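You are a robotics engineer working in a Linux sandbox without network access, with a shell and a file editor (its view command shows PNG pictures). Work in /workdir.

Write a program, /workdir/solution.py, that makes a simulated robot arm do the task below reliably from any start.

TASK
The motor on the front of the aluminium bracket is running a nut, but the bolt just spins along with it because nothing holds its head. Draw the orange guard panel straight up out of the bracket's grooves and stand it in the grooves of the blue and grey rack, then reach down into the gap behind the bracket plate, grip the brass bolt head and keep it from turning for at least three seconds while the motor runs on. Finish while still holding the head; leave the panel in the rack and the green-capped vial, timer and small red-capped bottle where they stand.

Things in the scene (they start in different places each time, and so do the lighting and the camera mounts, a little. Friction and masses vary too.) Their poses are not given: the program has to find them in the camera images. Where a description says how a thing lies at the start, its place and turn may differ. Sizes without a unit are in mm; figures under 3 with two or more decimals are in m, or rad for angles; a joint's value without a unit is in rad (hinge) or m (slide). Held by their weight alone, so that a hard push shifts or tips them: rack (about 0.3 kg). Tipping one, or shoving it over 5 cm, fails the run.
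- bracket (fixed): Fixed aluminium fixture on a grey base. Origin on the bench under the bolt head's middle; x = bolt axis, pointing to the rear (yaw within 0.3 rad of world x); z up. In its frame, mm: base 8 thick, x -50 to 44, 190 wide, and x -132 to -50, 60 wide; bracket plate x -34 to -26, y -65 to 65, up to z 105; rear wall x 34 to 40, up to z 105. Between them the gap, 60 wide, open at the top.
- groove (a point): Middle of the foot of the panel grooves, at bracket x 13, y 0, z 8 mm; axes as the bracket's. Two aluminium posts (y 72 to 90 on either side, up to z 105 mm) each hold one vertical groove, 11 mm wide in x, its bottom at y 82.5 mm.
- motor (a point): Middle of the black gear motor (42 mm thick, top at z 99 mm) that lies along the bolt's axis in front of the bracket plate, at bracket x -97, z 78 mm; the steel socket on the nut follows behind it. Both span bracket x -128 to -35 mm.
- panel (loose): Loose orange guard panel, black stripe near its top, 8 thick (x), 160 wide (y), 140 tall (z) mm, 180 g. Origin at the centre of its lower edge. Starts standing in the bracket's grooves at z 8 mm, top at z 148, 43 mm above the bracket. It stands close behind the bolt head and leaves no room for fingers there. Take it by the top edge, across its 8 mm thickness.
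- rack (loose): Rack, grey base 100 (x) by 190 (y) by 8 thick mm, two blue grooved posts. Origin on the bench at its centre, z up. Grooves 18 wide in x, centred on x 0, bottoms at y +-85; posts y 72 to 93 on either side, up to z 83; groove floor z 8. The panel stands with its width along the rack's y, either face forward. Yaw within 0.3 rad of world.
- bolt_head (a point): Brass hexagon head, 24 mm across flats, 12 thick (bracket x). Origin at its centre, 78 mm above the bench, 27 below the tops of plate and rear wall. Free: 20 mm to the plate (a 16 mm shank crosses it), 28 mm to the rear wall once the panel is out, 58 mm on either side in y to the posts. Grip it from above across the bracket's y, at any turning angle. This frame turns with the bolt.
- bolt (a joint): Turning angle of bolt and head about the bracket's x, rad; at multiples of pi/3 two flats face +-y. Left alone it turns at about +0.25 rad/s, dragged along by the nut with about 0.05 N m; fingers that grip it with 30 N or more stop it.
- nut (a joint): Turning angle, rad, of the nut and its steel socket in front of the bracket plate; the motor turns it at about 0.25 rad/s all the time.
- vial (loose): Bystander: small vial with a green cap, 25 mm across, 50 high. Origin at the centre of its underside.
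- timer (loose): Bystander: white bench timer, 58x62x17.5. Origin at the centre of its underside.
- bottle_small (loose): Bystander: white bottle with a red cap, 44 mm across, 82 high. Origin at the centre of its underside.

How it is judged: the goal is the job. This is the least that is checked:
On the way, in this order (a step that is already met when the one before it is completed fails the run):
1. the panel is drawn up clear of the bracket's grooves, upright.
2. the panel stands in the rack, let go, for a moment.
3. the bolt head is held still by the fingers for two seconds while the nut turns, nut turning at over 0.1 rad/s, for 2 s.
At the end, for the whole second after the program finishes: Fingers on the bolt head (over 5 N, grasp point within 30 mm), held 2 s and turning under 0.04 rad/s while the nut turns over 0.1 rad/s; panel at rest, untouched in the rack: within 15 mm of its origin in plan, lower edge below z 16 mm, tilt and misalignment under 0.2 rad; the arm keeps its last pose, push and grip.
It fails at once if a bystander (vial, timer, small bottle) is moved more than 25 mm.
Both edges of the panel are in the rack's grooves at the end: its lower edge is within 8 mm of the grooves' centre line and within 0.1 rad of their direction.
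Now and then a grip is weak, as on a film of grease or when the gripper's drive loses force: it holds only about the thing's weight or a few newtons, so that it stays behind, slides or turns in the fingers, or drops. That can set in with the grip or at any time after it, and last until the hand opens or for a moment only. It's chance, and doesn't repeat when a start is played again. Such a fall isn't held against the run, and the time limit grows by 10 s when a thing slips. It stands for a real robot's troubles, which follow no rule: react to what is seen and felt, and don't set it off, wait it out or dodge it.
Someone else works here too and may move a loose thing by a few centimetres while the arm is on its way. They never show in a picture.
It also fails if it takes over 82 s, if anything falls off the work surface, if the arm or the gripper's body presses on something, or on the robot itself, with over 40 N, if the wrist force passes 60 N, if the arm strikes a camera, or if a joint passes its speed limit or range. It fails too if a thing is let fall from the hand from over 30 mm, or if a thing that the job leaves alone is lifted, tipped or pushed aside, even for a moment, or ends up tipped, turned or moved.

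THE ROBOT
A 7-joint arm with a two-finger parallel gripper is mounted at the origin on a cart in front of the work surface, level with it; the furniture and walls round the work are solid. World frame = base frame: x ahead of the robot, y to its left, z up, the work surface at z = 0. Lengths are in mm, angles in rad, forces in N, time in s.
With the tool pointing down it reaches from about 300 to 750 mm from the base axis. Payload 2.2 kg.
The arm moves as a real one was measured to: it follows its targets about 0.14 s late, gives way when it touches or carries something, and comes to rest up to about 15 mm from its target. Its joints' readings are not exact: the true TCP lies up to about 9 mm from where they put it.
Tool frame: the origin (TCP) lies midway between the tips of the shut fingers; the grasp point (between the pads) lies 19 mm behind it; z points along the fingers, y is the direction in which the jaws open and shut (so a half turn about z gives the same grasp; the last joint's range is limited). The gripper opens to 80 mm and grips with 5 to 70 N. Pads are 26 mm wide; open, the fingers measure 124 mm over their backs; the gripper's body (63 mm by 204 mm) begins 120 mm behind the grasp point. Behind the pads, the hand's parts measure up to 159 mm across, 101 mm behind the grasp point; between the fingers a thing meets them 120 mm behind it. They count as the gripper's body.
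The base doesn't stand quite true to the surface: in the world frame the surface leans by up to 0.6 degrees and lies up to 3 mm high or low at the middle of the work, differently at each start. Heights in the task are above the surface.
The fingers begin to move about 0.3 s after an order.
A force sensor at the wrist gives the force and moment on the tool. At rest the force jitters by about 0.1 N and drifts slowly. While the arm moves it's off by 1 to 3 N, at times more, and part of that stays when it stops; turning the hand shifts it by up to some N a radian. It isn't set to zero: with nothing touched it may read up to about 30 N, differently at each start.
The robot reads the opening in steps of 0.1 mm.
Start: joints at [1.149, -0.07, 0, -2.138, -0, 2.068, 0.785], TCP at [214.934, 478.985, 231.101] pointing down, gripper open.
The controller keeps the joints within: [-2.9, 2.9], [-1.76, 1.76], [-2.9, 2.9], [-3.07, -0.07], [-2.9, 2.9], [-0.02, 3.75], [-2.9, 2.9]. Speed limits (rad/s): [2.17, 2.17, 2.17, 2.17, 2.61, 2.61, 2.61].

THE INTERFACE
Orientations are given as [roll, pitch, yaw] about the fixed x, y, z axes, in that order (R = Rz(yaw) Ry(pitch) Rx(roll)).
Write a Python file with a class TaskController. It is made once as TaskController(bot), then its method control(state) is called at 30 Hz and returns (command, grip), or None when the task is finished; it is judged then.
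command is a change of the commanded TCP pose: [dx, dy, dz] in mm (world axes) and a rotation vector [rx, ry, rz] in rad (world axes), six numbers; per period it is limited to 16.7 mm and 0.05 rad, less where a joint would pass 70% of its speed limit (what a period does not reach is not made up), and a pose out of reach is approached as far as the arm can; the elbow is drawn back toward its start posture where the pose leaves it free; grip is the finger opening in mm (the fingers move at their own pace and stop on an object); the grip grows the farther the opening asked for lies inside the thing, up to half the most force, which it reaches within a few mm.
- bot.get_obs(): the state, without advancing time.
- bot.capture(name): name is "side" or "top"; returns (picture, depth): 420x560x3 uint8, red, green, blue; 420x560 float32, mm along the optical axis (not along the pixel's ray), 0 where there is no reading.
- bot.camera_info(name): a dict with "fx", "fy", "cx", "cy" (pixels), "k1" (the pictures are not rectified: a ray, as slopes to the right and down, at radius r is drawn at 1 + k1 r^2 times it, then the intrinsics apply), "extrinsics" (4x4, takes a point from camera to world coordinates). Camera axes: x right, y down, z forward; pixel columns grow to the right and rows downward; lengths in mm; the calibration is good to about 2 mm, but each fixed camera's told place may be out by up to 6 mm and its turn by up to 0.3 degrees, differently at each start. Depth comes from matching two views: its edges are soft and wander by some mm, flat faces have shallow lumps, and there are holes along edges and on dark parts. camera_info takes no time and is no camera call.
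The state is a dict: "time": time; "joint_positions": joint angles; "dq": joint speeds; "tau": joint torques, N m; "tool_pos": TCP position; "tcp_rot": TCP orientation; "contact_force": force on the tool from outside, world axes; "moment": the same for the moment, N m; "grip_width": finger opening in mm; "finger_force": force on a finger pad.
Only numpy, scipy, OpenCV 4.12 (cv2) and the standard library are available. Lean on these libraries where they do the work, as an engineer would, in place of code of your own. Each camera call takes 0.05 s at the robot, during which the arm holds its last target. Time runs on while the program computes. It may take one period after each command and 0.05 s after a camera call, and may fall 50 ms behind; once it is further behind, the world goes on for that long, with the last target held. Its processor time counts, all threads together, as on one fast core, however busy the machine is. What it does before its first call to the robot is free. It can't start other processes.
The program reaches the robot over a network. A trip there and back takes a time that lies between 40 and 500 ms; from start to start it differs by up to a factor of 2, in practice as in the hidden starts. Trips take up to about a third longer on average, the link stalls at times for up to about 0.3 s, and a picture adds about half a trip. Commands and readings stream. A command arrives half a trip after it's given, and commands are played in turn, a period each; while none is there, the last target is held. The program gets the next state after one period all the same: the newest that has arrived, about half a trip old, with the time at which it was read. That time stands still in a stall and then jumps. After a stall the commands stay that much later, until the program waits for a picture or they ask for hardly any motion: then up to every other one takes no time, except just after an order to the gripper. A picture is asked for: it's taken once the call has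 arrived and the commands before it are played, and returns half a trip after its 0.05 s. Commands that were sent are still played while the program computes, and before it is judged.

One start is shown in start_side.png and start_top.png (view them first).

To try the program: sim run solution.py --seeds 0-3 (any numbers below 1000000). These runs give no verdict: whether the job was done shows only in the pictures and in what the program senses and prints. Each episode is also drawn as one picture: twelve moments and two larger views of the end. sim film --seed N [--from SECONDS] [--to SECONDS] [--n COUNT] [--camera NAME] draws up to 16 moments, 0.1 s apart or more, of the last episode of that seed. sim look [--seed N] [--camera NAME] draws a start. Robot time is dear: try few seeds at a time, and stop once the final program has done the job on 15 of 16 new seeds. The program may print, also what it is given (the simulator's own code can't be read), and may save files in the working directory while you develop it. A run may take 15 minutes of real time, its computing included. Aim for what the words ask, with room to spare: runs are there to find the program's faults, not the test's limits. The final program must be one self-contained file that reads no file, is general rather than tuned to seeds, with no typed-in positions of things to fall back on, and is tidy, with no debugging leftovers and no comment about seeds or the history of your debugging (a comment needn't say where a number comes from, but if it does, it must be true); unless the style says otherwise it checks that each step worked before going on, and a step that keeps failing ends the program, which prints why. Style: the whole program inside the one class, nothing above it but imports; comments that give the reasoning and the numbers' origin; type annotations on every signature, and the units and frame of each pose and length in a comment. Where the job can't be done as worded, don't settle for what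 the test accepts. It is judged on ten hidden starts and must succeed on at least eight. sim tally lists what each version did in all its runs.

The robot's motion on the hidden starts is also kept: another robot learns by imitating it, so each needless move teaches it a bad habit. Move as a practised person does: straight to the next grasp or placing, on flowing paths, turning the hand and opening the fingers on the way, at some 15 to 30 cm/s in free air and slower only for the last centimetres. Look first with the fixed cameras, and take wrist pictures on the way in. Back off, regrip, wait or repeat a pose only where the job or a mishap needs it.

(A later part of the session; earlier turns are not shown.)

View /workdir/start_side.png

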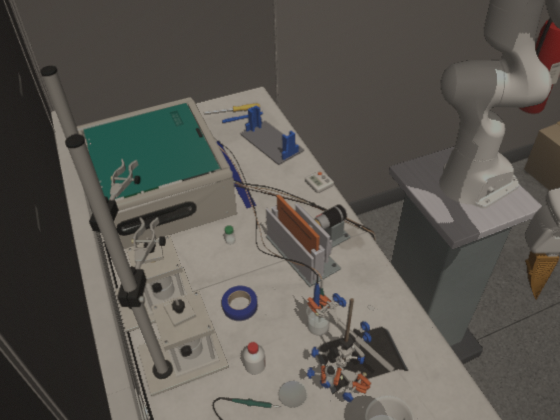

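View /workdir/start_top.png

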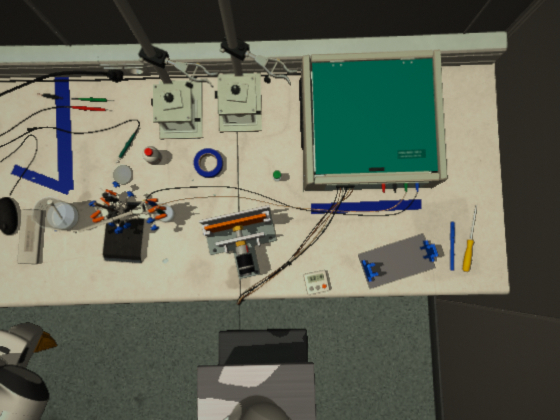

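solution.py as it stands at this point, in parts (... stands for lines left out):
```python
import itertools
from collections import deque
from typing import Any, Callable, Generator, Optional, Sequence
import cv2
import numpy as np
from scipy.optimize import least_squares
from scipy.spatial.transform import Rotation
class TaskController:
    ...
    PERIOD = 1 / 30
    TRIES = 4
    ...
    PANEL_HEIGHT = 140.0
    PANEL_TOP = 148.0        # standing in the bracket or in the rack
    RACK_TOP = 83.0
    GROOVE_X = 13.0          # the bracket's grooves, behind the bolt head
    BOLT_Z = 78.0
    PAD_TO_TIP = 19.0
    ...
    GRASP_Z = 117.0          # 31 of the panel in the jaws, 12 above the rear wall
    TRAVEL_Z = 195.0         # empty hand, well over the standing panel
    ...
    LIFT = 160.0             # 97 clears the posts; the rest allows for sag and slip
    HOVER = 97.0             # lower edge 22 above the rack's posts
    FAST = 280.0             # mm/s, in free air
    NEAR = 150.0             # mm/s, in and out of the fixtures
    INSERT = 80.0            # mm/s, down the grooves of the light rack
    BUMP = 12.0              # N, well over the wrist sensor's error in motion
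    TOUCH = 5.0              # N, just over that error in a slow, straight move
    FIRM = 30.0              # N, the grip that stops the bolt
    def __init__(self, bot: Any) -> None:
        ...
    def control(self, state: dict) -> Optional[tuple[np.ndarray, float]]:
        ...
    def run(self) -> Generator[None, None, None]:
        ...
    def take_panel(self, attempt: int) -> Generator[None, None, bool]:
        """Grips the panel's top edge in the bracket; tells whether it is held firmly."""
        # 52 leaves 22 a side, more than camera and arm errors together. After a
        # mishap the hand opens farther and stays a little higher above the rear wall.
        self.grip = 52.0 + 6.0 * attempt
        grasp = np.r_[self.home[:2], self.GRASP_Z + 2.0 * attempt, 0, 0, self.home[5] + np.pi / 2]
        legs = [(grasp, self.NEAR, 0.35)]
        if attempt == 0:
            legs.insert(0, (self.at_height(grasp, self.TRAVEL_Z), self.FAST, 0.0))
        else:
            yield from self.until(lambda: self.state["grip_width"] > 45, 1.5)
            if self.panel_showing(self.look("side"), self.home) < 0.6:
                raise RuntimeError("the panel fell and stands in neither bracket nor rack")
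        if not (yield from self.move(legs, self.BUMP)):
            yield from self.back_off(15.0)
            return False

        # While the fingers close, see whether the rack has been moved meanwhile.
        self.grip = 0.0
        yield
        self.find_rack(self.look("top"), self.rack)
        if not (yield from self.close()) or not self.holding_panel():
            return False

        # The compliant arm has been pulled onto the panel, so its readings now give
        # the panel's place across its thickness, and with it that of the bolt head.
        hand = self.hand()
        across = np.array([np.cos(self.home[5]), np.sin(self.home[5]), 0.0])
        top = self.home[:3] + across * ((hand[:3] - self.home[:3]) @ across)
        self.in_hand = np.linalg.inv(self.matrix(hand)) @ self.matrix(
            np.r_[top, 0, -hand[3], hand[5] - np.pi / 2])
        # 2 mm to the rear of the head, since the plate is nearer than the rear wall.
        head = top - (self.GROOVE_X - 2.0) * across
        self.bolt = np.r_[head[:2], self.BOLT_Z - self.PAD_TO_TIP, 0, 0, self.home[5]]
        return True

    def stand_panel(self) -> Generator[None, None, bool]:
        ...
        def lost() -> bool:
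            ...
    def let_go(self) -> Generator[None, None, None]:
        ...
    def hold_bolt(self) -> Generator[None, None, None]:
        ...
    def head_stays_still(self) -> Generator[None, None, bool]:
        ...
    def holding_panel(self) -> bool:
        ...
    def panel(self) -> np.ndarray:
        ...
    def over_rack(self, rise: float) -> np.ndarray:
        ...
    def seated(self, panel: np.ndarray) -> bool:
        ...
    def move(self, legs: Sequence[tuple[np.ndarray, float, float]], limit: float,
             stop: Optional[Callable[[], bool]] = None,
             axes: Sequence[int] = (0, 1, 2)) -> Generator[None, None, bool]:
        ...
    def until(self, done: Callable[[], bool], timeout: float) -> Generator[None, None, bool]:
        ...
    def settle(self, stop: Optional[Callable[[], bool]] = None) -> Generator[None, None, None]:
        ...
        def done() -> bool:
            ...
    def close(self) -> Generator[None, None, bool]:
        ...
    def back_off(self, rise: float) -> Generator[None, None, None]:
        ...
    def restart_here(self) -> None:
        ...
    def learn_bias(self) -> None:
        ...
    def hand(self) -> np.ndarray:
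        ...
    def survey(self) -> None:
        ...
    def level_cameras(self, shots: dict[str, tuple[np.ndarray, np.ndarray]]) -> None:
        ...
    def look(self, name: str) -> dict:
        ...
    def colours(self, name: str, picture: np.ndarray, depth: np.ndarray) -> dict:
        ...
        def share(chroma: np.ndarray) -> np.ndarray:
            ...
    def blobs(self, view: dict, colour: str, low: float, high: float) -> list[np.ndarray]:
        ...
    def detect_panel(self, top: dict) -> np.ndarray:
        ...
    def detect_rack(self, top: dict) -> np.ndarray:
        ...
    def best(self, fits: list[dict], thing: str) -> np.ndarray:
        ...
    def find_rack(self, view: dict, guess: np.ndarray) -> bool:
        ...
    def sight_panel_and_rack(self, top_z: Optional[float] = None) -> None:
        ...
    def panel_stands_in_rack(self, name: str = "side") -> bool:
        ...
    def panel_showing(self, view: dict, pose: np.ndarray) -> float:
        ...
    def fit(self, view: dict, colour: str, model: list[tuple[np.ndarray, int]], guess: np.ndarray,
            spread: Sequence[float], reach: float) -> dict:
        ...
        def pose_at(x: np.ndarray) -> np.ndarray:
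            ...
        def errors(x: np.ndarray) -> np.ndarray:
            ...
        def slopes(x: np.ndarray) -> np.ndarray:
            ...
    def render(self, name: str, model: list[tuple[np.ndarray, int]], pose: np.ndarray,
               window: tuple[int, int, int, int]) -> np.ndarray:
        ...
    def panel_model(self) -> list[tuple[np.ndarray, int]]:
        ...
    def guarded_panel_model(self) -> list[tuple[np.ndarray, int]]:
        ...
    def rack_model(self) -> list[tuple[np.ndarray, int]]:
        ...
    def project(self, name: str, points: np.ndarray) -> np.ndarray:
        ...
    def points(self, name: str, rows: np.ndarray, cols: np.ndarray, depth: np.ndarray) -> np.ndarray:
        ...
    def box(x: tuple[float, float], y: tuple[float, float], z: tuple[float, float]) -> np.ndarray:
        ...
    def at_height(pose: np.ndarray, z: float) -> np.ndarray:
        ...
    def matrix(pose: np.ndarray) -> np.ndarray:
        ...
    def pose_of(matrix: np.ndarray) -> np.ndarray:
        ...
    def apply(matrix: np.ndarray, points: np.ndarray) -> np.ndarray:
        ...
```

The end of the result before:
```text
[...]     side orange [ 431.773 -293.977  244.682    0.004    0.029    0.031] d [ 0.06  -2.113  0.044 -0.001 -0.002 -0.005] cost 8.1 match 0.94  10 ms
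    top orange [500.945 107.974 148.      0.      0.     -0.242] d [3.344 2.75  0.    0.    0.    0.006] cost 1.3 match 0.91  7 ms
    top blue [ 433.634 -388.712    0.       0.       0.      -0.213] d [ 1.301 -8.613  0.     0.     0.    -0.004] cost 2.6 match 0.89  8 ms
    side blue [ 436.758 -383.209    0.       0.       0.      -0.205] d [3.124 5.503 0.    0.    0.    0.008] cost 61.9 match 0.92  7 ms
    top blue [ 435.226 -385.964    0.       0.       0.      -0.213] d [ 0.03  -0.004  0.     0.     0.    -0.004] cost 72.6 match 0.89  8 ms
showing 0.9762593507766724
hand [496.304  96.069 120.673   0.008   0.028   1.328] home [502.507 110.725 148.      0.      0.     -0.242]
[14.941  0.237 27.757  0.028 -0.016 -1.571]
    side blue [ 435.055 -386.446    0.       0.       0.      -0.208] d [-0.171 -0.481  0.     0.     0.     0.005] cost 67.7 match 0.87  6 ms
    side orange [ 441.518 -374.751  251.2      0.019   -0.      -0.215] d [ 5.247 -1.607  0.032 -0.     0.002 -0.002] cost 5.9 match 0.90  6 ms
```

```bash
cd /workdir; sed -i 's/np.r_\[top, 0, -hand\[3\]/np.r_[top, 0, hand[3]/' solution.py
cat > dev/wrap.py <<'E'

import pickle, time as _t
np.set_printoptions(suppress=True,linewidth=200,precision=1)
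_B=TaskController
def _f(p): return np.r_[p[:3],p[3:]*1000]
class TaskController(_B):
    def __init__(s,bot):
        s.log=[]; s.shots=[]; s.tag=''; super().__init__(bot)
    def say(s,*a): print('%.1f'%s.state['time'],*a)
    def control(s,st):
        r=super().control(st)
        s.log.append(dict(st,goal=s.goal.copy(),bias=s.bias.copy(),hand=s.hand(),g=s.grip,servo=s.servo,rack=s.rack.copy(),panel=s.panel()))
        if r is None:
            k='%d_%d'%(s.home[0],s.home[1]); print('log',k,'w',round(st['grip_width'],1),'ff',round(st['finger_force'],1))
            pickle.dump({'log':s.log,'shots':s.shots,'cams':s.cameras,'white':s.white},open('/workdir/data/run_%s.pkl'%k,'wb'))
        return r
    def colours(s,n,p,d):
        s.shots.append((s.state['time'],n,p,d.astype(np.float16))); return super().colours(n,p,d)
    def fit(s,v,c,m,g,sp,r):
        f=super().fit(v,c,m,g,sp,r)
        if c=='orange' and s.state['time']>2: s.say(v['name'],'panel d',_f(f['pose']-g),'in rack',_f(s.pose_of(np.linalg.inv(s.matrix(s.rack))@s.matrix(f['pose'])@s.matrix(np.r_[0,0,-140,0,0,0]))),'c %.0f m %.2f'%(f['cost'],f['match']))
        elif s.state['time']>2 and (f['match']<.75 or np.linalg.norm((f['pose']-g)[:2])>1.5): s.say(v['name'],'rack d',_f(f['pose']-g),'m %.2f'%f['match'])
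        return f
    def move(s,legs,*a,**k):
        r=yield from super().move(legs,*a,**k)
        if not r: s.say('move stopped',_f(s.hand()),s.state['contact_force'],s.state['grip_width'])
        return r
    def close(s):
        g=s.goal.copy(); r=yield from super().close(); s.say('closed',r,'pulled',_f(s.hand()-g),'w %.1f'%s.state['grip_width']); return r
E
cat > dev/go.sh <<'E'
cd /workdir; cat solution.py dev/wrap.py $2 > dev/w.py; sim run dev/w.py --seeds $1 | grep -v '^  printed' | sed 's/  peaks (forces.*limit)://'
E
bash dev/go.sh 0-2
```

```text
seed 0: ran (21.05 s)
 {'wrist_N': 9.04, 'joint_speed': 0.67}
    4.2 closed True pulled [ 4.2 -0.6 -2.4  1.7  7.6  0.1] w 6.4
    7.9 side panel d [-2.1  0.1 -0.   0.2  4.  -2.8] in rack [ -5.1  -0.3 105.2  -0.8   3.1 -11.1] c 6 m 0.85
    10.0 side panel d [-0.7  0.5 -0.   0.1  1.4 -0.3] in rack [-0.5  0.7  8.   0.2  0.8 -2.9] c 2 m 0.91
    13.3 move stopped [ 516.4   57.8  136.    10.9    7.5 -300.7] [ 9.5 -4.8 -7.6] 59.994
    15.4 top panel d [-0.7  0.9  0.   0.  -8.   8.1] in rack [ 0.2  0.7  8.   0.  -8.   8.1] c 4 m 0.93
    16.1 closed True pulled [-1.8 -5.1  2.4 -2.4  4.3 -0.3] w 22.6
    Done: the panel stands in the rack and the bolt head is held still.
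    log 524_56 w 22.5 ff 35.0
seed 1: ran (19.55 s)
 {'wrist_N': 5.38, 'joint_speed': 0.56}
    4.1 closed True pulled [ 4.   0.2 -1.1  4.4  5.4  0.2] w 6.3
    7.7 side panel d [-2.  -2.8  0.  -0.5  4.3 -7.4] in rack [ -5.   -1.6 104.4  -7.2  17.1  -6.3] c 13 m 0.91
    9.8 side panel d [-0.2 -0.1 -0.   0.2  3.8 -5.1] in rack [ 0.4 -0.2  8.1  1.   3.8  0.7] c 11 m 0.90
    14.0 top panel d [1.5 1.4 0.  0.  4.  6.4] in rack [1.  1.3 8.  0.  4.  6.4] c 3 m 0.89
    14.6 closed True pulled [ 3.6 -8.9  0.9 -5.8  3.8 -5.1] w 22.7
    Done: the panel stands in the rack and the bolt head is held still.
    log 511_114 w 22.6 ff 35.0
seed 2: ran (23.13 s)
 {'wrist_N': 13.22, 'joint_speed': 0.55}; upsets: ['rack was moved 19 mm at 8.6 s']
    4.0 closed True pulled [-0.7  1.  -1.7 11.4  7.9  0.8] w 6.6
    7.8 side panel d [ 5.9 -1.6  0.  -0.2  0.3 -2.2] in rack [  4.    1.  101.9  -9.8  16.8 -10.9] c 5 m 0.92
    8.7 move stopped [ 432.1 -385.7  191.2   -2.8    8.7 1369.9] [-4.  -0.8 15. ] 6.3629999999999995
    8.9 side rack d [16.8 -8.9  0.   0.   0.   2.4] m 0.88
    8.9 side panel d [-1.5 -1.3  0.  -0.   2.5 -2.8] in rack [-13.8   2.2  83.   -2.2  -8.8  -4.5] c 4 m 0.91
    The panel missed the rack's grooves; lining it up again.
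    10.4 side panel d [ 1.9 -0.1 -0.  -0.   0.4 -1.2] in rack [ -9.2   5.5 102.8   8.7 -17.2   0.7] c 2 m 0.94
    13.1 side panel d [-0.4  0.1  0.   0.   0.1 -0.3] in rack [ 0.9 -1.   8.5 -0.1 -1.8 -1.7] c 1 m 0.92
    17.6 top panel d [ 2.8  0.   0.   0.  -5.7 13.5] in rack [ 3.6  0.6  8.   0.  -5.7 13.5] c 2 m 0.93
    18.2 closed True pulled [ -2.6 -11.4  -0.8 -12.9  12.1  -7.1] w 21.6
    Done: the panel stands in the rack and the bolt head is held still.
    log 502_110 w 21.6 ff 35.0
seed 0 drawn, picture: /workdir/pics/film_11_0.png
seed 1 drawn, picture: /workdir/pics/film_11_1.png
seed 2 drawn, picture: /workdir/pics/film_11_2.png
3 run
```

View /workdir/pics/film_11_0.png

```bash
cd /workdir; cat > dev/log.py <<'E'
import pickle,sys,numpy as np
np.set_printoptions(suppress=True,linewidth=220,precision=1,floatmode='fixed',formatter={'float':lambda x:'%6.1f'%x})
d=pickle.load(open('data/run_%s.pkl'%sys.argv[1],'rb')); a,b,n=float(sys.argv[2]),float(sys.argv[3]),int(sys.argv[4])
k=np.array([1,1,1,1e3,1e3,1e3])
for l in d['log'][::n]:
    if a<=l['time']<=b: print('%5.2f'%l['time'],l['goal'][:3],'e',(l['hand']-l['goal'])*k,'b',l['bias'][:3],'F',l['contact_force'],'%.1f %.1f'%(l['grip_width'],l['finger_force']),int(l['servo']),'dq%.2f'%abs(l['dq']).max())
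E
python3 dev/log.py 524_56 0 17 4; python3 dev/log.py 502_110 7 13.5 3
```

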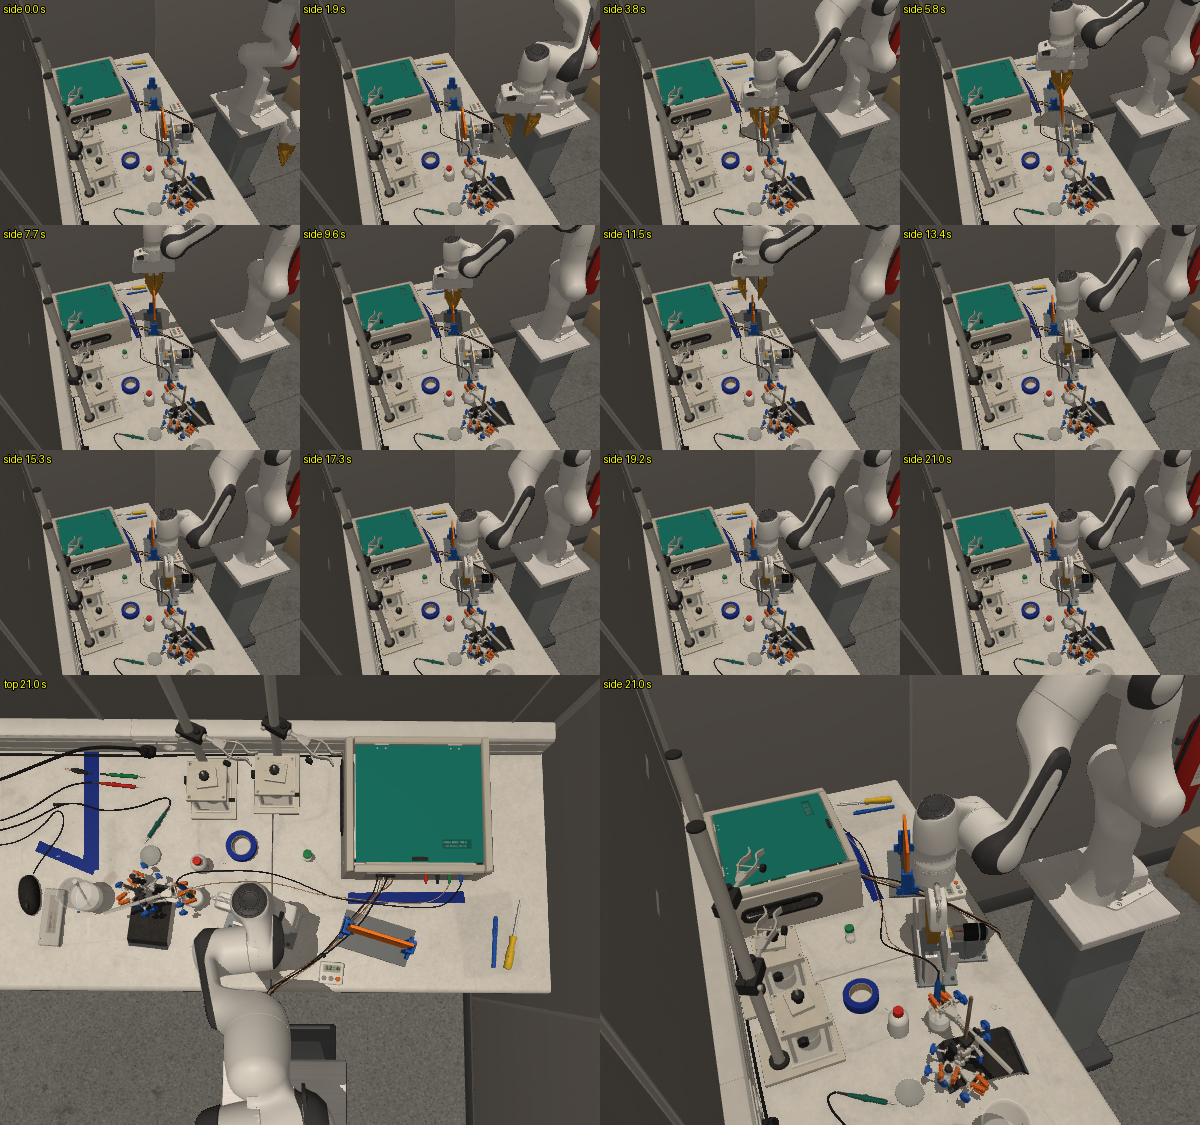

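```text
 0.00 [ 215.2  480.3  227.3] e [  -0.0    0.0    0.0   -0.0    0.0   -0.0] b [   0.0    0.0    0.0] F [   2.4    4.4   -7.3] 80.5 0.0 1 dq0.00
 0.51 [ 217.1  477.7  227.1] e [  -1.9    2.6    0.2   -0.0    0.0   -0.8] b [  -0.0   -0.0    0.0] F [   2.4    4.3   -7.4] 80.5 0.0 1 dq0.00
 0.64 [ 225.3  466.4  226.2] e [ -10.0   13.8    1.1   -0.1    0.2   -4.4] b [  -0.0    0.0    0.0] F [   2.2    4.5   -7.2] 80.5 0.0 1 dq0.01
 0.78 [ 241.3  444.5  224.5] e [ -24.4   34.7    2.4   -0.0    1.1  -14.7] b [  -0.2   -0.0    0.0] F [   1.3    5.0   -6.9] 80.5 0.0 1 dq0.06
 0.91 [ 262.5  415.5  222.3] e [ -38.7   57.1    1.6    1.0    8.2  -23.7] b [  -0.5   -0.4    0.4] F [   1.2    5.1   -7.9] 72.0 0.0 1 dq0.25
 1.04 [ 284.5  385.4  220.0] e [ -44.7   70.2   -0.9    4.1   18.4  -27.1] b [  -0.8   -0.9    1.1] F [   1.6    6.1   -7.4] 59.0 0.0 1 dq0.47
 1.18 [ 306.5  355.3  217.7] e [ -43.0   73.0   -1.4    7.7   21.7  -29.5] b [  -1.3   -1.4    1.7] F [   2.3    4.5   -7.7] 52.4 0.0 1 dq0.58
 1.31 [ 328.5  325.1  215.4] e [ -40.0   70.3    0.3    9.2   20.0  -31.8] b [  -2.0   -1.7    2.1] F [   0.9    5.0   -8.1] 52.0 0.0 1 dq0.58
 1.44 [ 350.5  295.0  213.1] e [ -39.7   67.4    2.3    9.9   16.2  -32.4] b [  -2.4   -2.2    2.3] F [   2.5    3.5   -7.5] 52.0 0.0 1 dq0.57
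 1.57 [ 372.5  264.9  210.8] e [ -41.3   65.7    3.5   10.0   12.3  -31.5] b [  -2.6   -2.7    2.4] F [   1.5    4.8   -7.4] 52.0 0.0 1 dq0.58
 1.71 [ 394.5  234.7  208.6] e [ -42.8   64.5    3.8    9.8    9.1  -29.8] b [  -2.8   -3.0    2.5] F [   2.4    5.0   -7.6] 52.0 0.0 1 dq0.61
 1.84 [ 416.5  204.6  206.3] e [ -43.8   63.5    3.7    9.7    6.0  -28.4] b [  -2.8   -3.3    2.6] F [   1.9    4.6   -7.7] 52.0 0.0 1 dq0.64
 1.98 [ 438.5  174.5  204.0] e [ -44.8   62.5    4.0    9.5    2.2  -27.1] b [  -2.8   -3.4    2.6] F [   1.9    4.1   -7.5] 52.0 0.0 1 dq0.65
 2.11 [ 460.5  144.3  201.7] e [ -47.3   61.6    5.7    8.8   -5.6  -25.8] b [  -2.6   -3.5    2.6] F [   2.0    5.0   -7.1] 52.0 0.0 1 dq0.66
 2.24 [ 482.5  114.2  199.4] e [ -52.1   60.9    7.2    7.3  -16.7  -23.9] b [  -2.4   -3.2    2.4] F [   1.9    4.1   -6.8] 52.0 0.0 1 dq0.67
 2.38 [ 502.9   86.4  197.2] e [ -54.8   57.4    7.5    2.6  -22.3  -20.3] b [  -1.9   -2.6    2.3] F [   0.3    4.3   -7.2] 52.0 0.0 1 dq0.67
 2.51 [ 517.0   67.0  195.4] e [ -48.8   45.1    7.7   -6.0  -17.7  -13.2] b [  -1.2   -1.8    2.0] F [   0.5    3.6   -7.8] 52.0 0.0 1 dq0.63
 2.64 [ 523.4   58.3  186.6] e [ -35.2   25.7   14.7  -10.7  -11.0   -6.4] b [  -0.3   -1.0    1.7] F [   1.7    3.9   -7.2] 52.0 0.0 1 dq0.57
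 2.77 [ 524.4   57.0  168.2] e [ -20.2    7.3   30.0  -10.9   -5.9   -1.6] b [   1.1   -0.1    1.3] F [   2.2    4.4   -7.7] 52.0 0.0 1 dq0.37
 2.91 [ 524.4   57.0  148.7] e [  -9.9   -1.9   41.2  -11.3   -3.0    0.2] b [   2.9    0.9    1.3] F [   2.2    3.4   -6.6] 52.0 0.0 1 dq0.30
 3.04 [ 524.4   57.0  129.6] e [  -4.7   -2.5   44.6   -9.8    0.9    1.5] b [   3.7    1.3    1.2] F [   1.3    4.5   -6.3] 52.0 0.0 1 dq0.33
 3.17 [ 524.4   57.0  118.2] e [  -0.5    0.3   37.3   -7.3    5.9    3.2] b [   3.7    1.3    0.8] F [   1.1    4.6   -7.5] 52.0 0.0 1 dq0.35
 3.31 [ 524.4   57.0  117.0] e [   1.9    1.8   18.4   -4.4   10.7    4.3] b [   3.3    0.9    0.6] F [   2.0    4.1   -8.0] 52.0 0.0 1 dq0.30
 3.66 [ 524.4   57.0  117.0] e [   2.5   -1.3   -2.0    2.8   18.2    2.4] b [   2.4    1.3    1.5] F [   1.1    4.4   -7.9] 52.0 0.0 1 dq0.04
 3.79 [ 524.4   57.0  117.0] e [   2.9   -1.4   -2.0    2.4   16.4    1.6] b [   1.6    1.8    2.0] F [   1.2    4.4   -7.4] 48.0 0.0 1 dq0.06
 3.92 [ 524.4   57.0  117.0] e [   3.4   -0.8   -2.0    2.0   12.4    1.0] b [   0.8    1.9    2.4] F [   1.0    4.7   -7.5] 35.5 0.0 1 dq0.11
 4.06 [ 524.4   57.0  117.0] e [   3.8   -0.6   -2.2    2.0    9.8    0.6] b [  -0.3    2.0    3.0] F [   1.1    4.8   -7.2] 22.2 0.0 1 dq0.12
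 4.19 [ 524.4   57.0  117.0] e [   4.0   -0.6   -2.4    2.1    8.2    0.2] b [  -1.3    2.2    3.6] F [   1.1    4.7   -7.3] 8.9 0.1 1 dq0.11
 4.33 [ 528.5   56.4  116.9] e [   0.2   -0.1   -2.3   -0.2   -1.3   -0.1] b [  -1.3    2.2    3.6] F [   1.3    4.5   -7.4] 6.4 35.0 1 dq0.11
 4.46 [ 528.5   56.4  130.2] e [   0.3   -0.0  -15.6    0.1   -2.7   -0.5] b [  -1.4    2.2    3.6] F [   1.3    4.2   -5.6] 6.4 35.0 1 dq0.10
 4.59 [ 528.5   56.4  154.6] e [   0.4    0.1  -39.8    0.3   -4.3   -0.8] b [  -1.5    2.2    3.8] F [   1.3    4.3   -9.6] 6.4 35.0 1 dq0.09
 4.72 [ 528.5   56.4  181.3] e [  -0.4    1.5  -62.4    3.2   -7.1    0.4] b [  -1.5    1.9    4.0] F [   1.5    4.4  -11.7] 6.4 35.0 1 dq0.22
 4.86 [ 528.5   56.4  207.9] e [   0.1    2.6  -71.6    8.2  -11.2    3.1] b [  -1.5    1.5    3.9] F [   1.9    2.9  -11.5] 6.4 35.0 1 dq0.49
 4.99 [ 528.5   56.4  234.6] e [   0.5    2.1  -70.2   11.3  -15.0    7.5] b [  -1.5    1.3    3.8] F [   2.3    3.5  -10.1] 6.4 35.0 1 dq0.55
 5.12 [ 528.5   56.2  259.0] e [   0.5    1.7  -64.1    9.4  -19.1   13.2] b [  -1.6    1.1    4.0] F [   0.1    3.1  -10.5] 6.4 35.0 1 dq0.51
 5.26 [ 527.4   51.1  272.3] e [   0.9    7.3  -48.6    7.5  -23.1   16.1] b [  -1.6    0.9    3.7] F [   1.5    3.4   -8.9] 6.4 35.0 1 dq0.49
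 5.39 [ 524.0   34.3  274.6] e [   3.6   26.6  -25.3    6.1  -27.3   18.6] b [  -1.5    0.3    3.4] F [   0.8    5.6   -9.2] 6.4 35.0 1 dq0.37
 5.53 [ 517.9    5.2  274.6] e [   9.2   52.6   -9.5    2.2  -26.7   18.1] b [  -1.2   -0.4    3.5] F [   1.1    5.6   -7.5] 6.4 35.0 1 dq0.15
 5.66 [ 510.5  -30.4  274.6] e [  15.5   72.7   -5.2    0.4  -17.7    3.2] b [  -1.1    0.2    4.3] F [   1.5    6.2   -8.9] 6.4 35.0 1 dq0.25
 5.79 [ 503.0  -66.5  274.6] e [  21.8   80.5   -5.0    1.5   -6.3   -6.9] b [  -1.6    0.1    4.9] F [   2.0    4.9   -9.0] 6.4 35.0 1 dq0.35
 5.92 [ 495.5 -102.7  274.6] e [  25.0   79.0   -5.6    3.4   -0.3  -11.1] b [  -2.2    0.2    5.3] F [   2.5    5.0   -8.3] 6.4 35.0 1 dq0.49
 6.06 [ 487.9 -138.8  274.6] e [  24.8   75.3   -5.1    4.2    0.4  -12.9] b [  -2.9    0.6    5.7] F [   2.3    4.7   -9.7] 6.4 35.0 1 dq0.51
 6.19 [ 480.4 -174.8  274.6] e [  22.9   73.6   -3.8    3.4   -1.1  -12.8] b [  -3.6    0.4    6.0] F [   1.2    3.7   -9.2] 6.4 35.0 1 dq0.51
 6.33 [ 473.9 -206.3  269.4] e [  19.8   69.3    2.4    2.2   -2.9  -11.6] b [  -4.1    0.3    6.3] F [   0.7    4.1   -8.2] 6.4 35.0 1 dq0.52
 6.46 [ 469.7 -226.4  252.8] e [  13.0   55.1   18.8    3.0   -5.5  -10.5] b [  -4.4    0.0    6.5] F [   1.4    4.2   -9.9] 6.4 35.0 1 dq0.51
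 6.59 [ 468.2 -233.9  233.4] e [   2.9   32.4   36.9    2.2   -8.5  -10.3] b [  -4.1    0.2    6.7] F [   0.7    3.2   -9.2] 6.4 35.0 1 dq0.42
 6.72 [ 468.0 -234.6  216.9] e [  -4.3   11.3   44.4   -4.2   -7.2  -10.1] b [  -3.2    0.2    6.4] F [   1.3    3.1   -8.1] 6.4 35.0 1 dq0.32
 6.86 [ 468.0 -234.6  211.6] e [  -7.2    1.5   31.1   -4.5   -1.0   -8.5] b [  -1.9    0.6    6.2] F [   1.5    3.5   -8.5] 6.4 35.0 1 dq0.37
 6.99 [ 468.0 -234.6  211.6] e [  -7.1    0.5   11.3    2.0    7.2   -4.6] b [  -0.6    0.5    6.6] F [   1.5    4.2  -10.5] 6.4 35.0 1 dq0.24
 7.12 [ 468.0 -234.6  211.6] e [  -5.8    2.3    0.5   10.1   13.5    1.5] b [   0.9   -0.2    6.3] F [   1.3    5.0   -9.8] 6.4 35.0 1 dq0.13
 7.26 [ 468.0 -234.6  211.6] e [  -4.6    3.0   -1.1   10.2   15.4    3.8] b [   2.1   -1.1    6.8] F [   1.4    5.1   -9.8] 6.4 35.0 1 dq0.11
 7.39 [ 468.0 -234.6  211.6] e [  -3.7    2.3   -0.6    5.9   12.1    2.3] b [   2.9   -1.6    7.0] F [   1.4    4.7   -9.3] 6.4 35.0 1 dq0.12
 7.53 [ 468.0 -234.6  211.6] e [  -3.5    1.1   -0.3    2.7    7.8    0.7] b [   3.8   -1.8    6.9] F [   1.6    4.8   -9.7] 6.4 35.0 1 dq0.12
 7.66 [ 468.0 -234.6  211.6] e [  -3.5    0.4   -0.1    1.1    4.5   -0.1] b [   4.7   -1.8    7.0] F [   1.6    4.7   -9.8] 6.4 35.0 1 dq0.11
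 8.01 [ 468.4 -234.6  211.7] e [  -3.1    1.2    0.2   -0.2    0.9   -2.4] b [   5.7   -2.3    6.9] F [   1.5    4.7   -9.6] 6.4 35.0 1 dq0.03
 8.14 [ 469.9 -234.6  210.9] e [  -4.5    1.3    1.0    2.8    0.6  -10.8] b [   6.5   -2.6    6.9] F [   1.4    4.7   -9.6] 6.4 35.0 1 dq0.03
 8.28 [ 469.9 -234.6  203.2] e [  -3.7    1.5    9.1    0.8   -0.3   -6.7] b [   6.9   -3.0    6.7] F [   1.3    4.7   -9.5] 6.4 35.0 1 dq0.07
 8.41 [ 469.9 -234.6  192.5] e [  -2.2    1.4   19.5   -2.6   -1.0   -1.9] b [   7.4   -3.4    6.6] F [   0.9    4.7   -9.1] 6.4 35.0 1 dq0.08
 8.54 [ 469.9 -234.6  181.8] e [  -0.1    0.4   26.2   -4.3   -0.7   -1.0] b [   7.5   -3.5    6.4] F [   1.2    4.9   -9.2] 6.4 35.0 1 dq0.12
 8.68 [ 469.9 -234.6  171.1] e [   2.6   -1.2   28.2   -3.4    0.7   -0.4] b [   6.7   -3.1    6.1] F [   1.6    4.2   -9.5] 6.4 35.0 1 dq0.17
 8.81 [ 469.9 -234.6  160.4] e [   4.1   -2.3   26.9   -0.5    2.0    0.2] b [   5.8   -2.6    6.0] F [   1.6    4.7  -10.0] 6.4 35.0 1 dq0.20
 8.94 [ 469.9 -234.6  149.7] e [   4.1   -2.4   25.2    2.3    2.4    0.3] b [   4.9   -2.0    6.0] F [   0.5    4.2   -9.8] 6.4 35.0 1 dq0.20
 9.07 [ 469.9 -234.6  139.0] e [   3.3   -2.0   24.6    3.3    2.1    0.4] b [   4.2   -1.6    5.8] F [   1.1    4.1   -9.4] 6.4 35.0 1 dq0.20
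 9.21 [ 469.9 -234.6  128.3] e [   2.4   -1.4   24.9    2.5    1.3    0.6] b [   3.7   -1.3    5.6] F [   0.8    4.0  -10.0] 6.4 35.0 1 dq0.21
 9.34 [ 469.9 -234.6  117.8] e [   1.5   -0.8   25.2    1.2    0.5    0.7] b [   3.4   -1.2    5.3] F [   1.8    4.9   -9.6] 6.4 35.0 1 dq0.21
 9.47 [ 469.9 -234.6  111.9] e [   0.8   -0.3   20.5    0.3    0.0    0.7] b [   3.2   -1.1    5.0] F [   1.5    4.2   -9.3] 6.4 35.0 1 dq0.21
 9.61 [ 469.9 -234.6  111.6] e [   0.3   -0.0   10.3    0.3   -0.1    0.8] b [   3.2   -1.1    5.0] F [   1.9    4.3   -9.0] 6.4 35.0 1 dq0.18
 9.74 [ 469.9 -234.6  111.6] e [   0.8   -0.1    3.0   -0.6   -0.2    0.8] b [   3.3   -1.1    5.2] F [  -0.2    5.4    3.3] 6.4 35.0 0 dq0.11
10.09 [ 469.9 -234.6  111.6] e [   0.8   -0.1    3.0   -0.6   -0.4    0.7] b [   3.3   -1.1    5.2] F [   0.7    4.8   -5.7] 6.4 35.0 0 dq0.01
10.22 [ 469.9 -234.6  111.6] e [   0.8   -0.1    3.0   -0.6   -0.5    0.7] b [   3.3   -1.1    5.2] F [   0.5    4.8   -5.2] 6.4 35.0 0 dq0.03
10.36 [ 469.9 -234.6  111.6] e [   0.8   -0.1    3.0   -0.6   -1.0    0.5] b [   3.3   -1.1    5.2] F [   0.5    4.7   -4.4] 6.4 35.0 0 dq0.04
10.49 [ 471.2 -234.9  114.7] e [   0.0    0.0   -0.0    0.0    0.0    0.0] b [   3.3   -1.1    5.2] F [   1.4    4.5   -7.5] 14.8 0.0 1 dq0.05
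10.62 [ 471.2 -234.9  119.1] e [   0.2   -0.1   -4.3   -0.8   -0.3   -0.1] b [   3.2   -1.1    5.2] F [   1.2    4.6   -7.2] 27.9 0.0 1 dq0.04
10.76 [ 471.2 -234.9  135.8] e [   0.3   -0.1  -21.0   -1.2   -0.7   -0.2] b [   3.1   -1.1    5.2] F [   1.1    4.5   -7.1] 41.1 0.0 1 dq0.04
10.89 [ 471.2 -234.9  161.5] e [   1.9   -0.8  -45.0   -4.7   -0.7   -0.2] b [   2.7   -1.0    5.2] F [   1.5    4.4   -8.0] 54.4 0.0 1 dq0.06
11.03 [ 471.2 -234.7  184.0] e [   3.9   -1.3  -56.8   -4.7   -2.8    0.7] b [   2.0   -0.7    5.3] F [   1.5    4.0   -8.3] 59.7 0.0 1 dq0.37
11.16 [ 471.9 -230.2  194.0] e [   4.7   -5.5  -43.6   -3.7   -7.3   24.7] b [   1.3   -0.6    4.9] F [   0.7    5.3   -8.5] 60.0 0.0 1 dq0.51
11.29 [ 474.2 -215.6  195.0] e [   3.2  -19.3  -17.7   -9.3  -11.0  103.6] b [   0.4   -0.6    5.1] F [   0.8    3.9   -6.2] 60.0 0.0 1 dq0.36
11.43 [ 478.3 -190.2  195.0] e [  -1.0  -40.9   -1.4  -16.4  -13.0  223.2] b [  -0.9   -0.6    5.2] F [   1.0    2.9   -7.6] 60.0 0.0 1 dq0.42
11.56 [ 483.2 -159.1  195.0] e [  -3.1  -60.0    3.2  -14.7  -14.7  314.8] b [  -2.0   -0.3    4.5] F [   1.2    3.3   -6.5] 60.0 0.0 1 dq1.03
11.69 [ 488.2 -127.5  195.0] e [  -2.8  -68.8    1.3   -6.7  -14.7  354.1] b [  -3.0   -0.5    4.3] F [   2.7    2.1   -6.0] 60.0 0.0 1 dq1.53
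11.82 [ 493.2  -95.9  195.0] e [  -2.1  -68.6   -1.5    1.3  -11.4  367.4] b [  -3.9   -0.7    4.4] F [   2.9    2.9   -7.0] 60.0 0.0 1 dq1.69
11.96 [ 498.3  -64.3  195.0] e [  -2.2  -65.9   -2.5    3.9   -6.3  375.1] b [  -4.6   -0.3    4.7] F [   6.6    2.9   -8.0] 60.0 0.0 1 dq1.72
12.09 [ 503.3  -32.7  195.0] e [  -3.6  -64.8   -1.8    2.2   -1.7  378.1] b [  -5.3   -0.1    4.9] F [   7.2    2.6   -7.9] 60.0 0.0 1 dq1.74
12.22 [ 508.3   -1.1  195.0] e [  -5.4  -64.9   -0.8   -1.7    1.5  376.5] b [  -5.8    0.0    5.0] F [   7.5    1.0   -6.6] 60.0 0.0 1 dq1.76
12.36 [ 512.9   28.1  195.0] e [  -7.0  -62.8   -0.6   -6.1    2.7  360.8] b [  -6.1    0.2    5.0] F [   9.1    1.1   -8.2] 60.0 0.0 1 dq1.76
12.49 [ 516.2   48.4  195.0] e [  -9.1  -52.1   -1.0   -9.9    2.6  298.7] b [  -6.1    0.5    5.1] F [   7.9    0.5   -7.7] 60.0 0.0 1 dq1.71
12.62 [ 517.6   57.5  189.5] e [ -10.7  -32.3    4.4  -12.9    0.2  193.6] b [  -5.6    0.3    5.2] F [   8.5   -1.5   -7.6] 60.0 0.0 1 dq1.41
12.76 [ 517.8   58.9  172.3] e [ -10.7  -12.5   23.0  -13.1   -5.1   90.1] b [  -4.2   -0.2    5.2] F [   8.6   -2.2   -7.0] 60.0 0.0 1 dq0.86
12.89 [ 517.8   58.9  152.2] e [ -11.2   -3.0   42.1  -12.4   -5.6   32.8] b [  -1.7   -0.3    4.9] F [   8.2   -3.4   -6.8] 60.0 0.0 1 dq0.32
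13.03 [ 517.8   58.9  132.0] e [  -7.6   -0.9   52.9   -6.5   -6.2   10.8] b [  -0.4   -0.2    4.9] F [   9.0   -4.4   -6.3] 60.0 0.0 1 dq0.30
13.16 [ 517.8   58.9  111.9] e [  -3.7   -1.7   53.3    1.8   -2.1    0.0] b [  -0.1    0.1    5.1] F [   9.4   -4.0   -6.6] 60.0 0.0 1 dq0.39
13.29 [ 517.8   58.9   91.7] e [  -1.7   -1.5   49.9    9.2    5.7   -6.0] b [   0.1    0.4    4.9] F [   9.3   -4.3   -8.3] 60.0 0.0 1 dq0.38
13.43 [ 517.8   58.9   91.7] e [  -1.0   -0.1   27.9   13.7   10.8   -8.7] b [   0.1    0.4    4.9] F [   9.3   -3.4   -7.0] 60.0 0.0 0 dq0.38
13.56 [ 517.8   58.9   91.7] e [  -1.4    1.2    9.3   13.4   14.5   -8.9] b [   0.1    0.4    4.9] F [   8.6   -4.0   -8.9] 60.0 0.0 0 dq0.20
13.69 [ 517.8   58.9   91.7] e [  -1.8    2.0    1.8   12.9   19.2   -8.5] b [   0.1    0.4    4.9] F [   9.0   -3.8   -8.2] 60.0 0.0 0 dq0.07
13.82 [ 516.2   60.9   93.3] e [   0.0    0.0   -0.0    0.0    0.0    0.0] b [   0.1    0.4    4.9] F [   9.0   -4.0   -7.4] 65.4 0.0 1 dq0.07
13.96 [ 516.2   60.9   98.2] e [   0.2   -0.1   -5.1   -0.7   -0.7    0.1] b [   0.0    0.4    4.9] F [   8.5   -3.9   -7.3] 71.6 0.0 1 dq0.06
14.09 [ 516.2   60.9  110.5] e [   0.2   -1.2  -17.4   -1.5   -0.9   -1.5] b [  -0.1    0.7    4.9] F [   8.5   -3.8   -7.4] 72.0 0.0 1 dq0.06
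14.22 [ 516.2   60.9  113.2] e [   0.7   -2.5  -18.5   -3.2    0.6   -3.7] b [  -0.2    1.4    5.1] F [   8.8   -3.8   -8.3] 72.0 0.0 1 dq0.14
14.36 [ 516.3   60.8  111.1] e [   2.0   -2.9   -9.1   -4.9    2.2   -4.8] b [  -0.7    2.1    5.1] F [   9.0   -4.3   -7.6] 72.0 0.0 1 dq0.14
14.49 [ 516.6   60.5  102.0] e [   2.8   -1.9    6.9   -2.0    1.4   -6.1] b [  -1.6    2.6    6.1] F [   8.9   -4.0   -7.0] 72.0 0.0 1 dq0.07
14.62 [ 516.9   60.1   91.4] e [   2.6   -0.5   18.8    0.5    3.1   -5.9] b [  -2.5    2.9    6.6] F [   8.9   -4.4   -7.6] 72.0 0.0 1 dq0.06
14.76 [ 517.2   59.7   80.8] e [   0.3    0.3   27.6    1.1    9.4   -6.1] b [  -2.6    2.9    6.1] F [   8.9   -4.1   -7.2] 72.0 0.0 1 dq0.07
14.89 [ 517.5   59.3   70.2] e [  -2.0    1.1   32.0    4.2   11.4   -6.8] b [  -2.1    2.9    5.4] F [   8.7   -4.5   -7.4] 72.0 0.0 1 dq0.21
15.03 [ 517.8   59.0   61.1] e [  -3.2    1.9   30.6    8.6   12.0   -7.9] b [  -1.5    2.7    5.0] F [   8.5   -4.3   -7.7] 72.0 0.0 1 dq0.25
15.16 [ 517.8   58.9   59.0] e [  -3.3    2.5   20.6   11.6   11.5   -8.3] b [  -1.0    2.3    4.7] F [   8.3   -3.9   -7.7] 72.0 0.0 1 dq0.23
15.51 [ 517.8   58.9   59.0] e [  -2.9    3.2    3.6   12.4   14.4   -8.5] b [   0.1    1.1    3.4] F [   8.6   -4.2   -7.8] 72.0 0.0 1 dq0.01
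15.64 [ 517.8   58.9   59.0] e [  -2.6    3.3    3.7   12.6   13.2   -8.2] b [   0.8    0.2    2.3] F [   9.2   -4.2   -7.6] 70.4 0.0 1 dq0.02
15.78 [ 517.8   58.9   59.0] e [  -1.5    2.5    3.9   10.6    8.9   -4.7] b [   1.0   -0.3    1.5] F [   9.0   -3.8   -7.6] 58.8 0.0 1 dq0.05
15.91 [ 517.8   58.9   59.0] e [  -0.7    1.6    4.1    7.9    5.2   -1.2] b [   1.1   -0.7    0.4] F [   8.8   -3.6   -7.6] 45.6 0.0 1 dq0.04
16.04 [ 517.8   58.9   59.0] e [  -0.9   -1.2    3.4    1.9    3.4    2.2] b [   1.2   -0.8   -0.2] F [   7.1   -7.8   -5.7] 32.2 2.0 0 dq0.10
16.18 [ 516.0   53.9   61.4] e [   0.0    0.4    0.1   -0.5   -0.4    1.1] b [   1.2   -0.8   -0.2] F [   4.6   -8.5   -0.8] 22.6 35.0 0 dq0.05
16.31 [ 516.0   53.9   61.4] e [  -0.0    0.1    0.1   -1.5   -0.7    1.0] b [   1.2   -0.8   -0.2] F [   4.4   -4.6   -0.1] 22.5 35.0 0 dq0.03
16.44 [ 516.0   53.9   61.4] e [  -0.0    0.1    0.1   -1.9   -0.8    1.2] b [   1.2   -0.8   -0.2] F [   4.6   -4.3   -0.7] 22.5 35.0 0 dq0.02
16.57 [ 516.0   53.9   61.4] e [  -0.0    0.1    0.1   -2.3   -1.0    1.4] b [   1.2   -0.8   -0.2] F [   4.7   -4.0   -0.8] 22.5 35.0 0 dq0.02
16.71 [ 516.0   53.9   61.4] e [  -0.0    0.1    0.1   -2.8   -1.2    1.7] b [   1.2   -0.8   -0.2] F [   4.7   -3.8   -0.7] 22.5 35.0 0 dq0.02
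16.84 [ 516.0   53.9   61.4] e [  -0.0    0.1    0.1   -3.2   -1.4    1.9] b [   1.2   -0.8   -0.2] F [   4.8   -3.8   -0.8] 22.5 35.0 0 dq0.02
16.98 [ 516.0   53.9   61.4] e [  -0.0    0.1    0.1   -3.7   -1.5    2.1] b [   1.2   -0.8   -0.2] F [   4.7   -3.9   -0.7] 22.5 35.0 0 dq0.02
 7.07 [ 436.0 -383.6  238.9] e [  -6.6   45.3   35.9   -8.6    3.4   -2.3] b [   1.2   -0.7    5.4] F [  -0.5   -1.6   -7.3] 6.4 35.0 1 dq0.53
 7.17 [ 435.8 -385.2  224.8] e [  -7.5   26.7   42.2   -7.8    4.7   -2.1] b [   2.2   -1.1    5.4] F [   0.4   -2.1   -6.8] 6.4 35.0 1 dq0.45
 7.27 [ 435.8 -385.3  215.1] e [  -7.9   12.2   38.4   -4.3    7.1   -2.5] b [   3.1   -1.5    5.4] F [  -0.3   -3.3   -6.4] 6.4 35.0 1 dq0.40
 7.37 [ 435.8 -385.3  212.3] e [  -7.2    4.4   25.4    2.5    9.7   -2.5] b [   4.0   -1.9    5.5] F [  -0.8   -1.8   -8.3] 6.4 35.0 1 dq0.34
 7.47 [ 435.8 -385.3  212.3] e [  -4.6    1.4   11.4   10.0   11.9   -1.8] b [   4.6   -2.0    5.7] F [   0.3   -1.9   -8.9] 6.4 35.0 1 dq0.26
 7.57 [ 435.7 -385.2  212.3] e [   0.2    1.8   -3.1   16.5    9.6    1.3] b [   4.8   -2.3    6.2] F [   0.3   -1.3   -8.7] 6.4 35.0 1 dq0.17
 7.88 [ 434.1 -385.0  211.4] e [   1.4    0.7   -2.3   15.5    9.1   -2.9] b [   4.8   -2.6    7.2] F [  -0.2   -1.7   -8.3] 6.4 35.0 1 dq0.05
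 7.98 [ 430.5 -384.5  209.4] e [   4.7   -0.4   -0.3   14.9    8.6  -10.6] b [   5.0   -2.6    7.8] F [  -0.1   -1.4   -8.0] 6.4 35.0 1 dq0.05
 8.08 [ 429.8 -384.4  206.9] e [   5.6   -1.0    2.2   12.8    7.4  -10.6] b [   5.0   -2.5    8.3] F [   0.0   -0.9   -7.7] 6.4 35.0 1 dq0.11
 8.18 [ 429.8 -384.4  200.4] e [   5.1   -2.3    8.5   11.2    6.5   -5.9] b [   4.9   -2.1    8.7] F [   0.0   -1.4   -8.0] 6.4 35.0 1 dq0.15
 8.28 [ 429.8 -384.4  192.5] e [   4.2   -3.9   16.2    9.6    5.5   -3.0] b [   4.2   -1.3    8.9] F [  -0.4   -1.4   -8.0] 6.4 35.0 1 dq0.15
 8.38 [ 429.8 -384.4  184.5] e [   4.1   -4.8   22.8    5.8    4.6   -2.3] b [   3.3   -0.3    8.7] F [   0.2   -1.5   -7.4] 6.4 35.0 1 dq0.14
 8.48 [ 429.8 -384.4  176.5] e [   4.0   -4.4   26.4    1.5    3.5   -2.0] b [   2.6    0.5    8.6] F [   0.7   -1.9   -7.6] 6.4 35.0 1 dq0.18
 8.58 [ 429.8 -384.4  168.6] e [   3.1   -2.7   27.6   -1.1    2.0   -0.9] b [   2.2    0.7    8.4] F [   0.2   -1.7   -8.7] 6.4 35.0 1 dq0.21
 8.89 [ 429.8 -384.4  165.9] e [   4.3   -2.2   25.4  -11.4    1.9    0.5] b [   2.2    0.7    8.3] F [  -2.3    0.9    6.4] 6.5 35.1 0 dq0.06
 8.99 [ 434.2 -386.6  192.6] e [  -0.0   -0.0   -1.3   -0.2   -0.2   -0.0] b [   2.2    0.7    8.3] F [  -2.4    0.8    6.4] 6.5 35.1 1 dq0.02
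 9.09 [ 434.2 -386.6  200.2] e [   0.1   -0.0   -8.6   -0.9   -0.4   -0.1] b [   2.2    0.7    8.3] F [  -1.9   -0.5   -0.9] 6.5 35.1 1 dq0.05
 9.19 [ 434.2 -386.6  210.3] e [   0.2   -0.2  -18.7   -2.0   -0.8   -0.1] b [   2.1    0.8    8.2] F [  -1.1   -1.2   -3.0] 6.4 35.0 1 dq0.08
 9.29 [ 434.2 -386.6  213.3] e [   0.3   -0.2  -21.3   -3.1   -1.8   -0.3] b [   2.0    0.8    8.3] F [  -0.0   -2.0   -7.5] 6.4 35.0 1 dq0.09
 9.39 [ 434.2 -386.6  213.3] e [   0.9   -0.1  -20.0   -6.0   -2.3   -0.1] b [   1.9    0.8    8.6] F [   0.0   -1.5   -8.5] 6.4 35.0 1 dq0.09
 9.49 [ 434.2 -386.6  213.3] e [   1.5    0.7  -17.0   -9.4   -3.4    0.9] b [   1.6    0.7    9.3] F [  -0.0   -1.5   -8.3] 6.4 35.0 1 dq0.09
 9.59 [ 434.2 -386.6  213.3] e [   1.9    1.4  -14.1  -12.1   -4.8    1.7] b [   1.2    0.3    9.6] F [  -0.1   -1.5   -8.0] 6.4 35.0 1 dq0.09
 9.69 [ 434.2 -386.6  213.3] e [   2.0    2.1  -12.4  -13.4   -6.3    2.1] b [   0.8   -0.2   11.7] F [   0.2   -1.3   -8.0] 6.4 35.0 1 dq0.08
 9.79 [ 434.2 -386.6  213.3] e [   1.9    2.5  -11.6  -13.3   -7.9    2.2] b [   0.5   -0.7   14.8] F [  -0.1   -1.2   -8.0] 6.4 35.0 1 dq0.08
 9.89 [ 434.2 -386.6  213.3] e [   1.7    2.7  -11.2  -12.2   -9.7    2.1] b [   0.2   -1.2   16.9] F [  -0.1   -1.3   -8.8] 6.4 35.0 1 dq0.08
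 9.99 [ 434.2 -386.6  213.3] e [   1.7    2.8   -9.6  -10.7  -11.8    2.1] b [  -0.1   -1.8   18.2] F [  -0.2   -1.2   -8.2] 6.4 35.0 1 dq0.08
10.09 [ 434.2 -386.6  213.3] e [   2.2    2.7   -7.3  -10.4  -13.4    2.3] b [  -0.6   -2.3   19.5] F [   0.3   -1.5   -8.2] 6.4 35.0 1 dq0.07
10.40 [ 434.4 -386.7  213.2] e [   1.8    1.4   -1.9   -8.6  -10.1    6.7] b [  -1.2   -2.7   20.0] F [  -0.2   -1.3   -8.1] 6.4 35.0 1 dq0.04
10.50 [ 438.0 -388.3  212.6] e [  -1.9    2.8   -1.0  -11.0   -9.2    5.2] b [  -1.7   -3.0   20.0] F [  -0.1   -1.3   -8.3] 6.4 35.0 1 dq0.01
10.60 [ 444.1 -391.0  211.5] e [  -8.3    5.4    0.1  -14.2   -7.3    3.5] b [  -2.0   -3.1   20.0] F [  -0.1   -1.4   -8.3] 6.4 35.0 1 dq0.03
10.70 [ 446.2 -391.9  210.2] e [ -10.4    6.4    1.8  -13.8   -5.7    5.1] b [  -2.2   -3.3   20.0] F [   0.2   -0.9   -8.6] 6.4 35.0 1 dq0.06
10.80 [ 446.3 -391.9  205.0] e [  -9.1    6.9    9.0  -12.6   -5.3    9.0] b [  -2.2   -3.9   19.8] F [  -0.4   -1.3   -8.0] 6.4 35.0 1 dq0.09
10.90 [ 446.3 -391.9  197.1] e [  -6.6    7.0   19.0  -12.6   -4.4   11.2] b [  -2.1   -4.8   18.9] F [   0.2   -1.4   -7.2] 6.4 35.0 1 dq0.09
11.00 [ 446.3 -391.9  189.1] e [  -4.9    6.6   26.3  -11.5   -3.6   10.7] b [  -1.8   -5.7   18.0] F [   0.3   -1.5   -7.4] 6.4 35.0 1 dq0.07
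11.10 [ 446.3 -391.9  181.0] e [  -5.5    6.8   29.5   -4.5   -6.0    8.7] b [  -0.5   -7.0   17.9] F [  -0.8   -0.9   -7.5] 6.4 35.0 1 dq0.11
11.20 [ 446.3 -391.9  173.0] e [  -5.3    5.4   30.1    0.7   -6.8    6.3] b [   0.5   -7.8   18.2] F [  -0.1   -1.0   -7.3] 6.4 35.0 1 dq0.16
11.30 [ 446.3 -391.9  164.9] e [  -4.3    3.2   29.2    3.9   -6.1    4.6] b [   1.1   -8.0   18.1] F [  -0.3   -1.3   -7.8] 6.4 35.0 1 dq0.18
11.40 [ 446.3 -391.9  156.9] e [  -2.7    1.1   28.2    5.9   -4.7    3.5] b [   1.3   -8.0   17.6] F [  -0.1   -1.6   -7.9] 6.4 35.0 1 dq0.17
11.50 [ 446.3 -391.9  148.9] e [  -0.9   -0.7   27.8    6.6   -3.0    2.7] b [   1.3   -7.8   17.4] F [  -0.1   -1.4   -8.4] 6.4 35.0 1 dq0.18
11.60 [ 446.3 -391.9  140.8] e [   0.6   -1.9   27.7    6.3   -1.3    2.1] b [   1.1   -7.4   17.4] F [   0.0   -1.4   -8.2] 6.4 35.0 1 dq0.19
11.70 [ 446.3 -391.9  132.8] e [   1.2   -2.3   27.5    6.0   -0.1    1.6] b [   0.9   -7.0   17.3] F [   0.1   -1.2   -8.1] 6.4 35.0 1 dq0.20
11.80 [ 446.3 -391.9  124.8] e [   1.1   -2.3   27.4    5.7    0.9    1.4] b [   0.7   -6.7   17.2] F [  -0.3   -1.2   -7.5] 6.4 35.0 1 dq0.20
11.90 [ 446.3 -391.9  117.3] e [   0.7   -2.0   26.9    5.3    1.6    1.3] b [   0.6   -6.4   17.1] F [  -0.1   -1.4   -7.6] 6.4 35.0 1 dq0.20
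12.00 [ 446.3 -391.9  113.7] e [   0.2   -1.7   22.6    4.9    2.4    1.2] b [   0.6   -6.1   17.0] F [   0.1   -1.7   -7.7] 6.4 35.0 1 dq0.20
12.10 [ 446.3 -391.9  113.4] e [  -0.3   -1.4   15.1    4.6    3.0    1.2] b [   0.7   -5.9   16.8] F [  -0.2   -0.9   -8.5] 6.4 35.0 1 dq0.18
12.20 [ 446.3 -391.9  113.4] e [  -0.7   -1.1    8.3    5.2    3.0    1.3] b [   0.8   -5.8   16.4] F [   0.3   -1.7   -8.5] 6.4 35.0 1 dq0.11
12.30 [ 446.3 -391.9  113.4] e [  -0.9   -0.8    4.2    6.1    2.3    1.2] b [   1.0   -5.7   15.9] F [   0.2   -0.7   -7.9] 6.4 35.0 1 dq0.04
12.40 [ 446.3 -391.9  113.4] e [  -0.5   -0.8    3.6    4.9    2.1    0.7] b [   1.1   -5.5   15.0] F [  -0.1   -1.1   -6.6] 6.4 35.0 1 dq0.03
12.50 [ 446.3 -391.9  113.4] e [  -0.1   -1.1    3.7    3.4    2.1    0.0] b [   1.1   -5.3   14.3] F [  -0.2   -1.5   -7.2] 6.4 35.0 1 dq0.03
12.60 [ 446.3 -391.9  113.4] e [   0.1   -1.3    3.8    2.0    2.0   -0.3] b [   1.0   -5.0   13.6] F [  -0.4   -1.5   -7.4] 6.4 35.0 1 dq0.03
12.70 [ 446.3 -391.9  113.4] e [   0.3   -1.3    3.7    1.0    1.7   -0.5] b [   1.0   -4.8   12.9] F [  -0.3   -1.5   -6.7] 6.4 35.0 1 dq0.03
12.80 [ 446.3 -391.9  113.4] e [   0.5   -1.2    3.5    0.3    1.2   -0.6] b [   0.9   -4.5   12.2] F [  -0.4   -1.0   -6.5] 6.4 35.0 1 dq0.03
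12.90 [ 446.3 -391.9  113.4] e [   0.9   -1.3    3.5   -1.9    0.2   -1.0] b [   0.8   -4.4   11.8] F [  -0.7   -1.2   -5.7] 6.4 35.0 0 dq0.03
13.22 [ 446.3 -391.9  113.4] e [   1.0   -1.3    3.5   -2.1   -0.0   -1.1] b [   0.8   -4.4   11.8] F [  -0.8   -1.2   -4.9] 6.4 35.0 0 dq0.00
13.32 [ 446.3 -391.9  113.4] e [   1.0   -1.3    3.5   -2.2   -0.1   -1.1] b [   0.8   -4.4   11.8] F [  -0.8   -1.2   -4.8] 6.4 35.0 0 dq0.01
13.42 [ 446.3 -391.9  113.4] e [   1.0   -1.3    3.5   -2.4   -0.3   -1.2] b [   0.8   -4.4   11.8] F [  -1.0   -1.4   -4.7] 6.4 35.0 0 dq0.02
```

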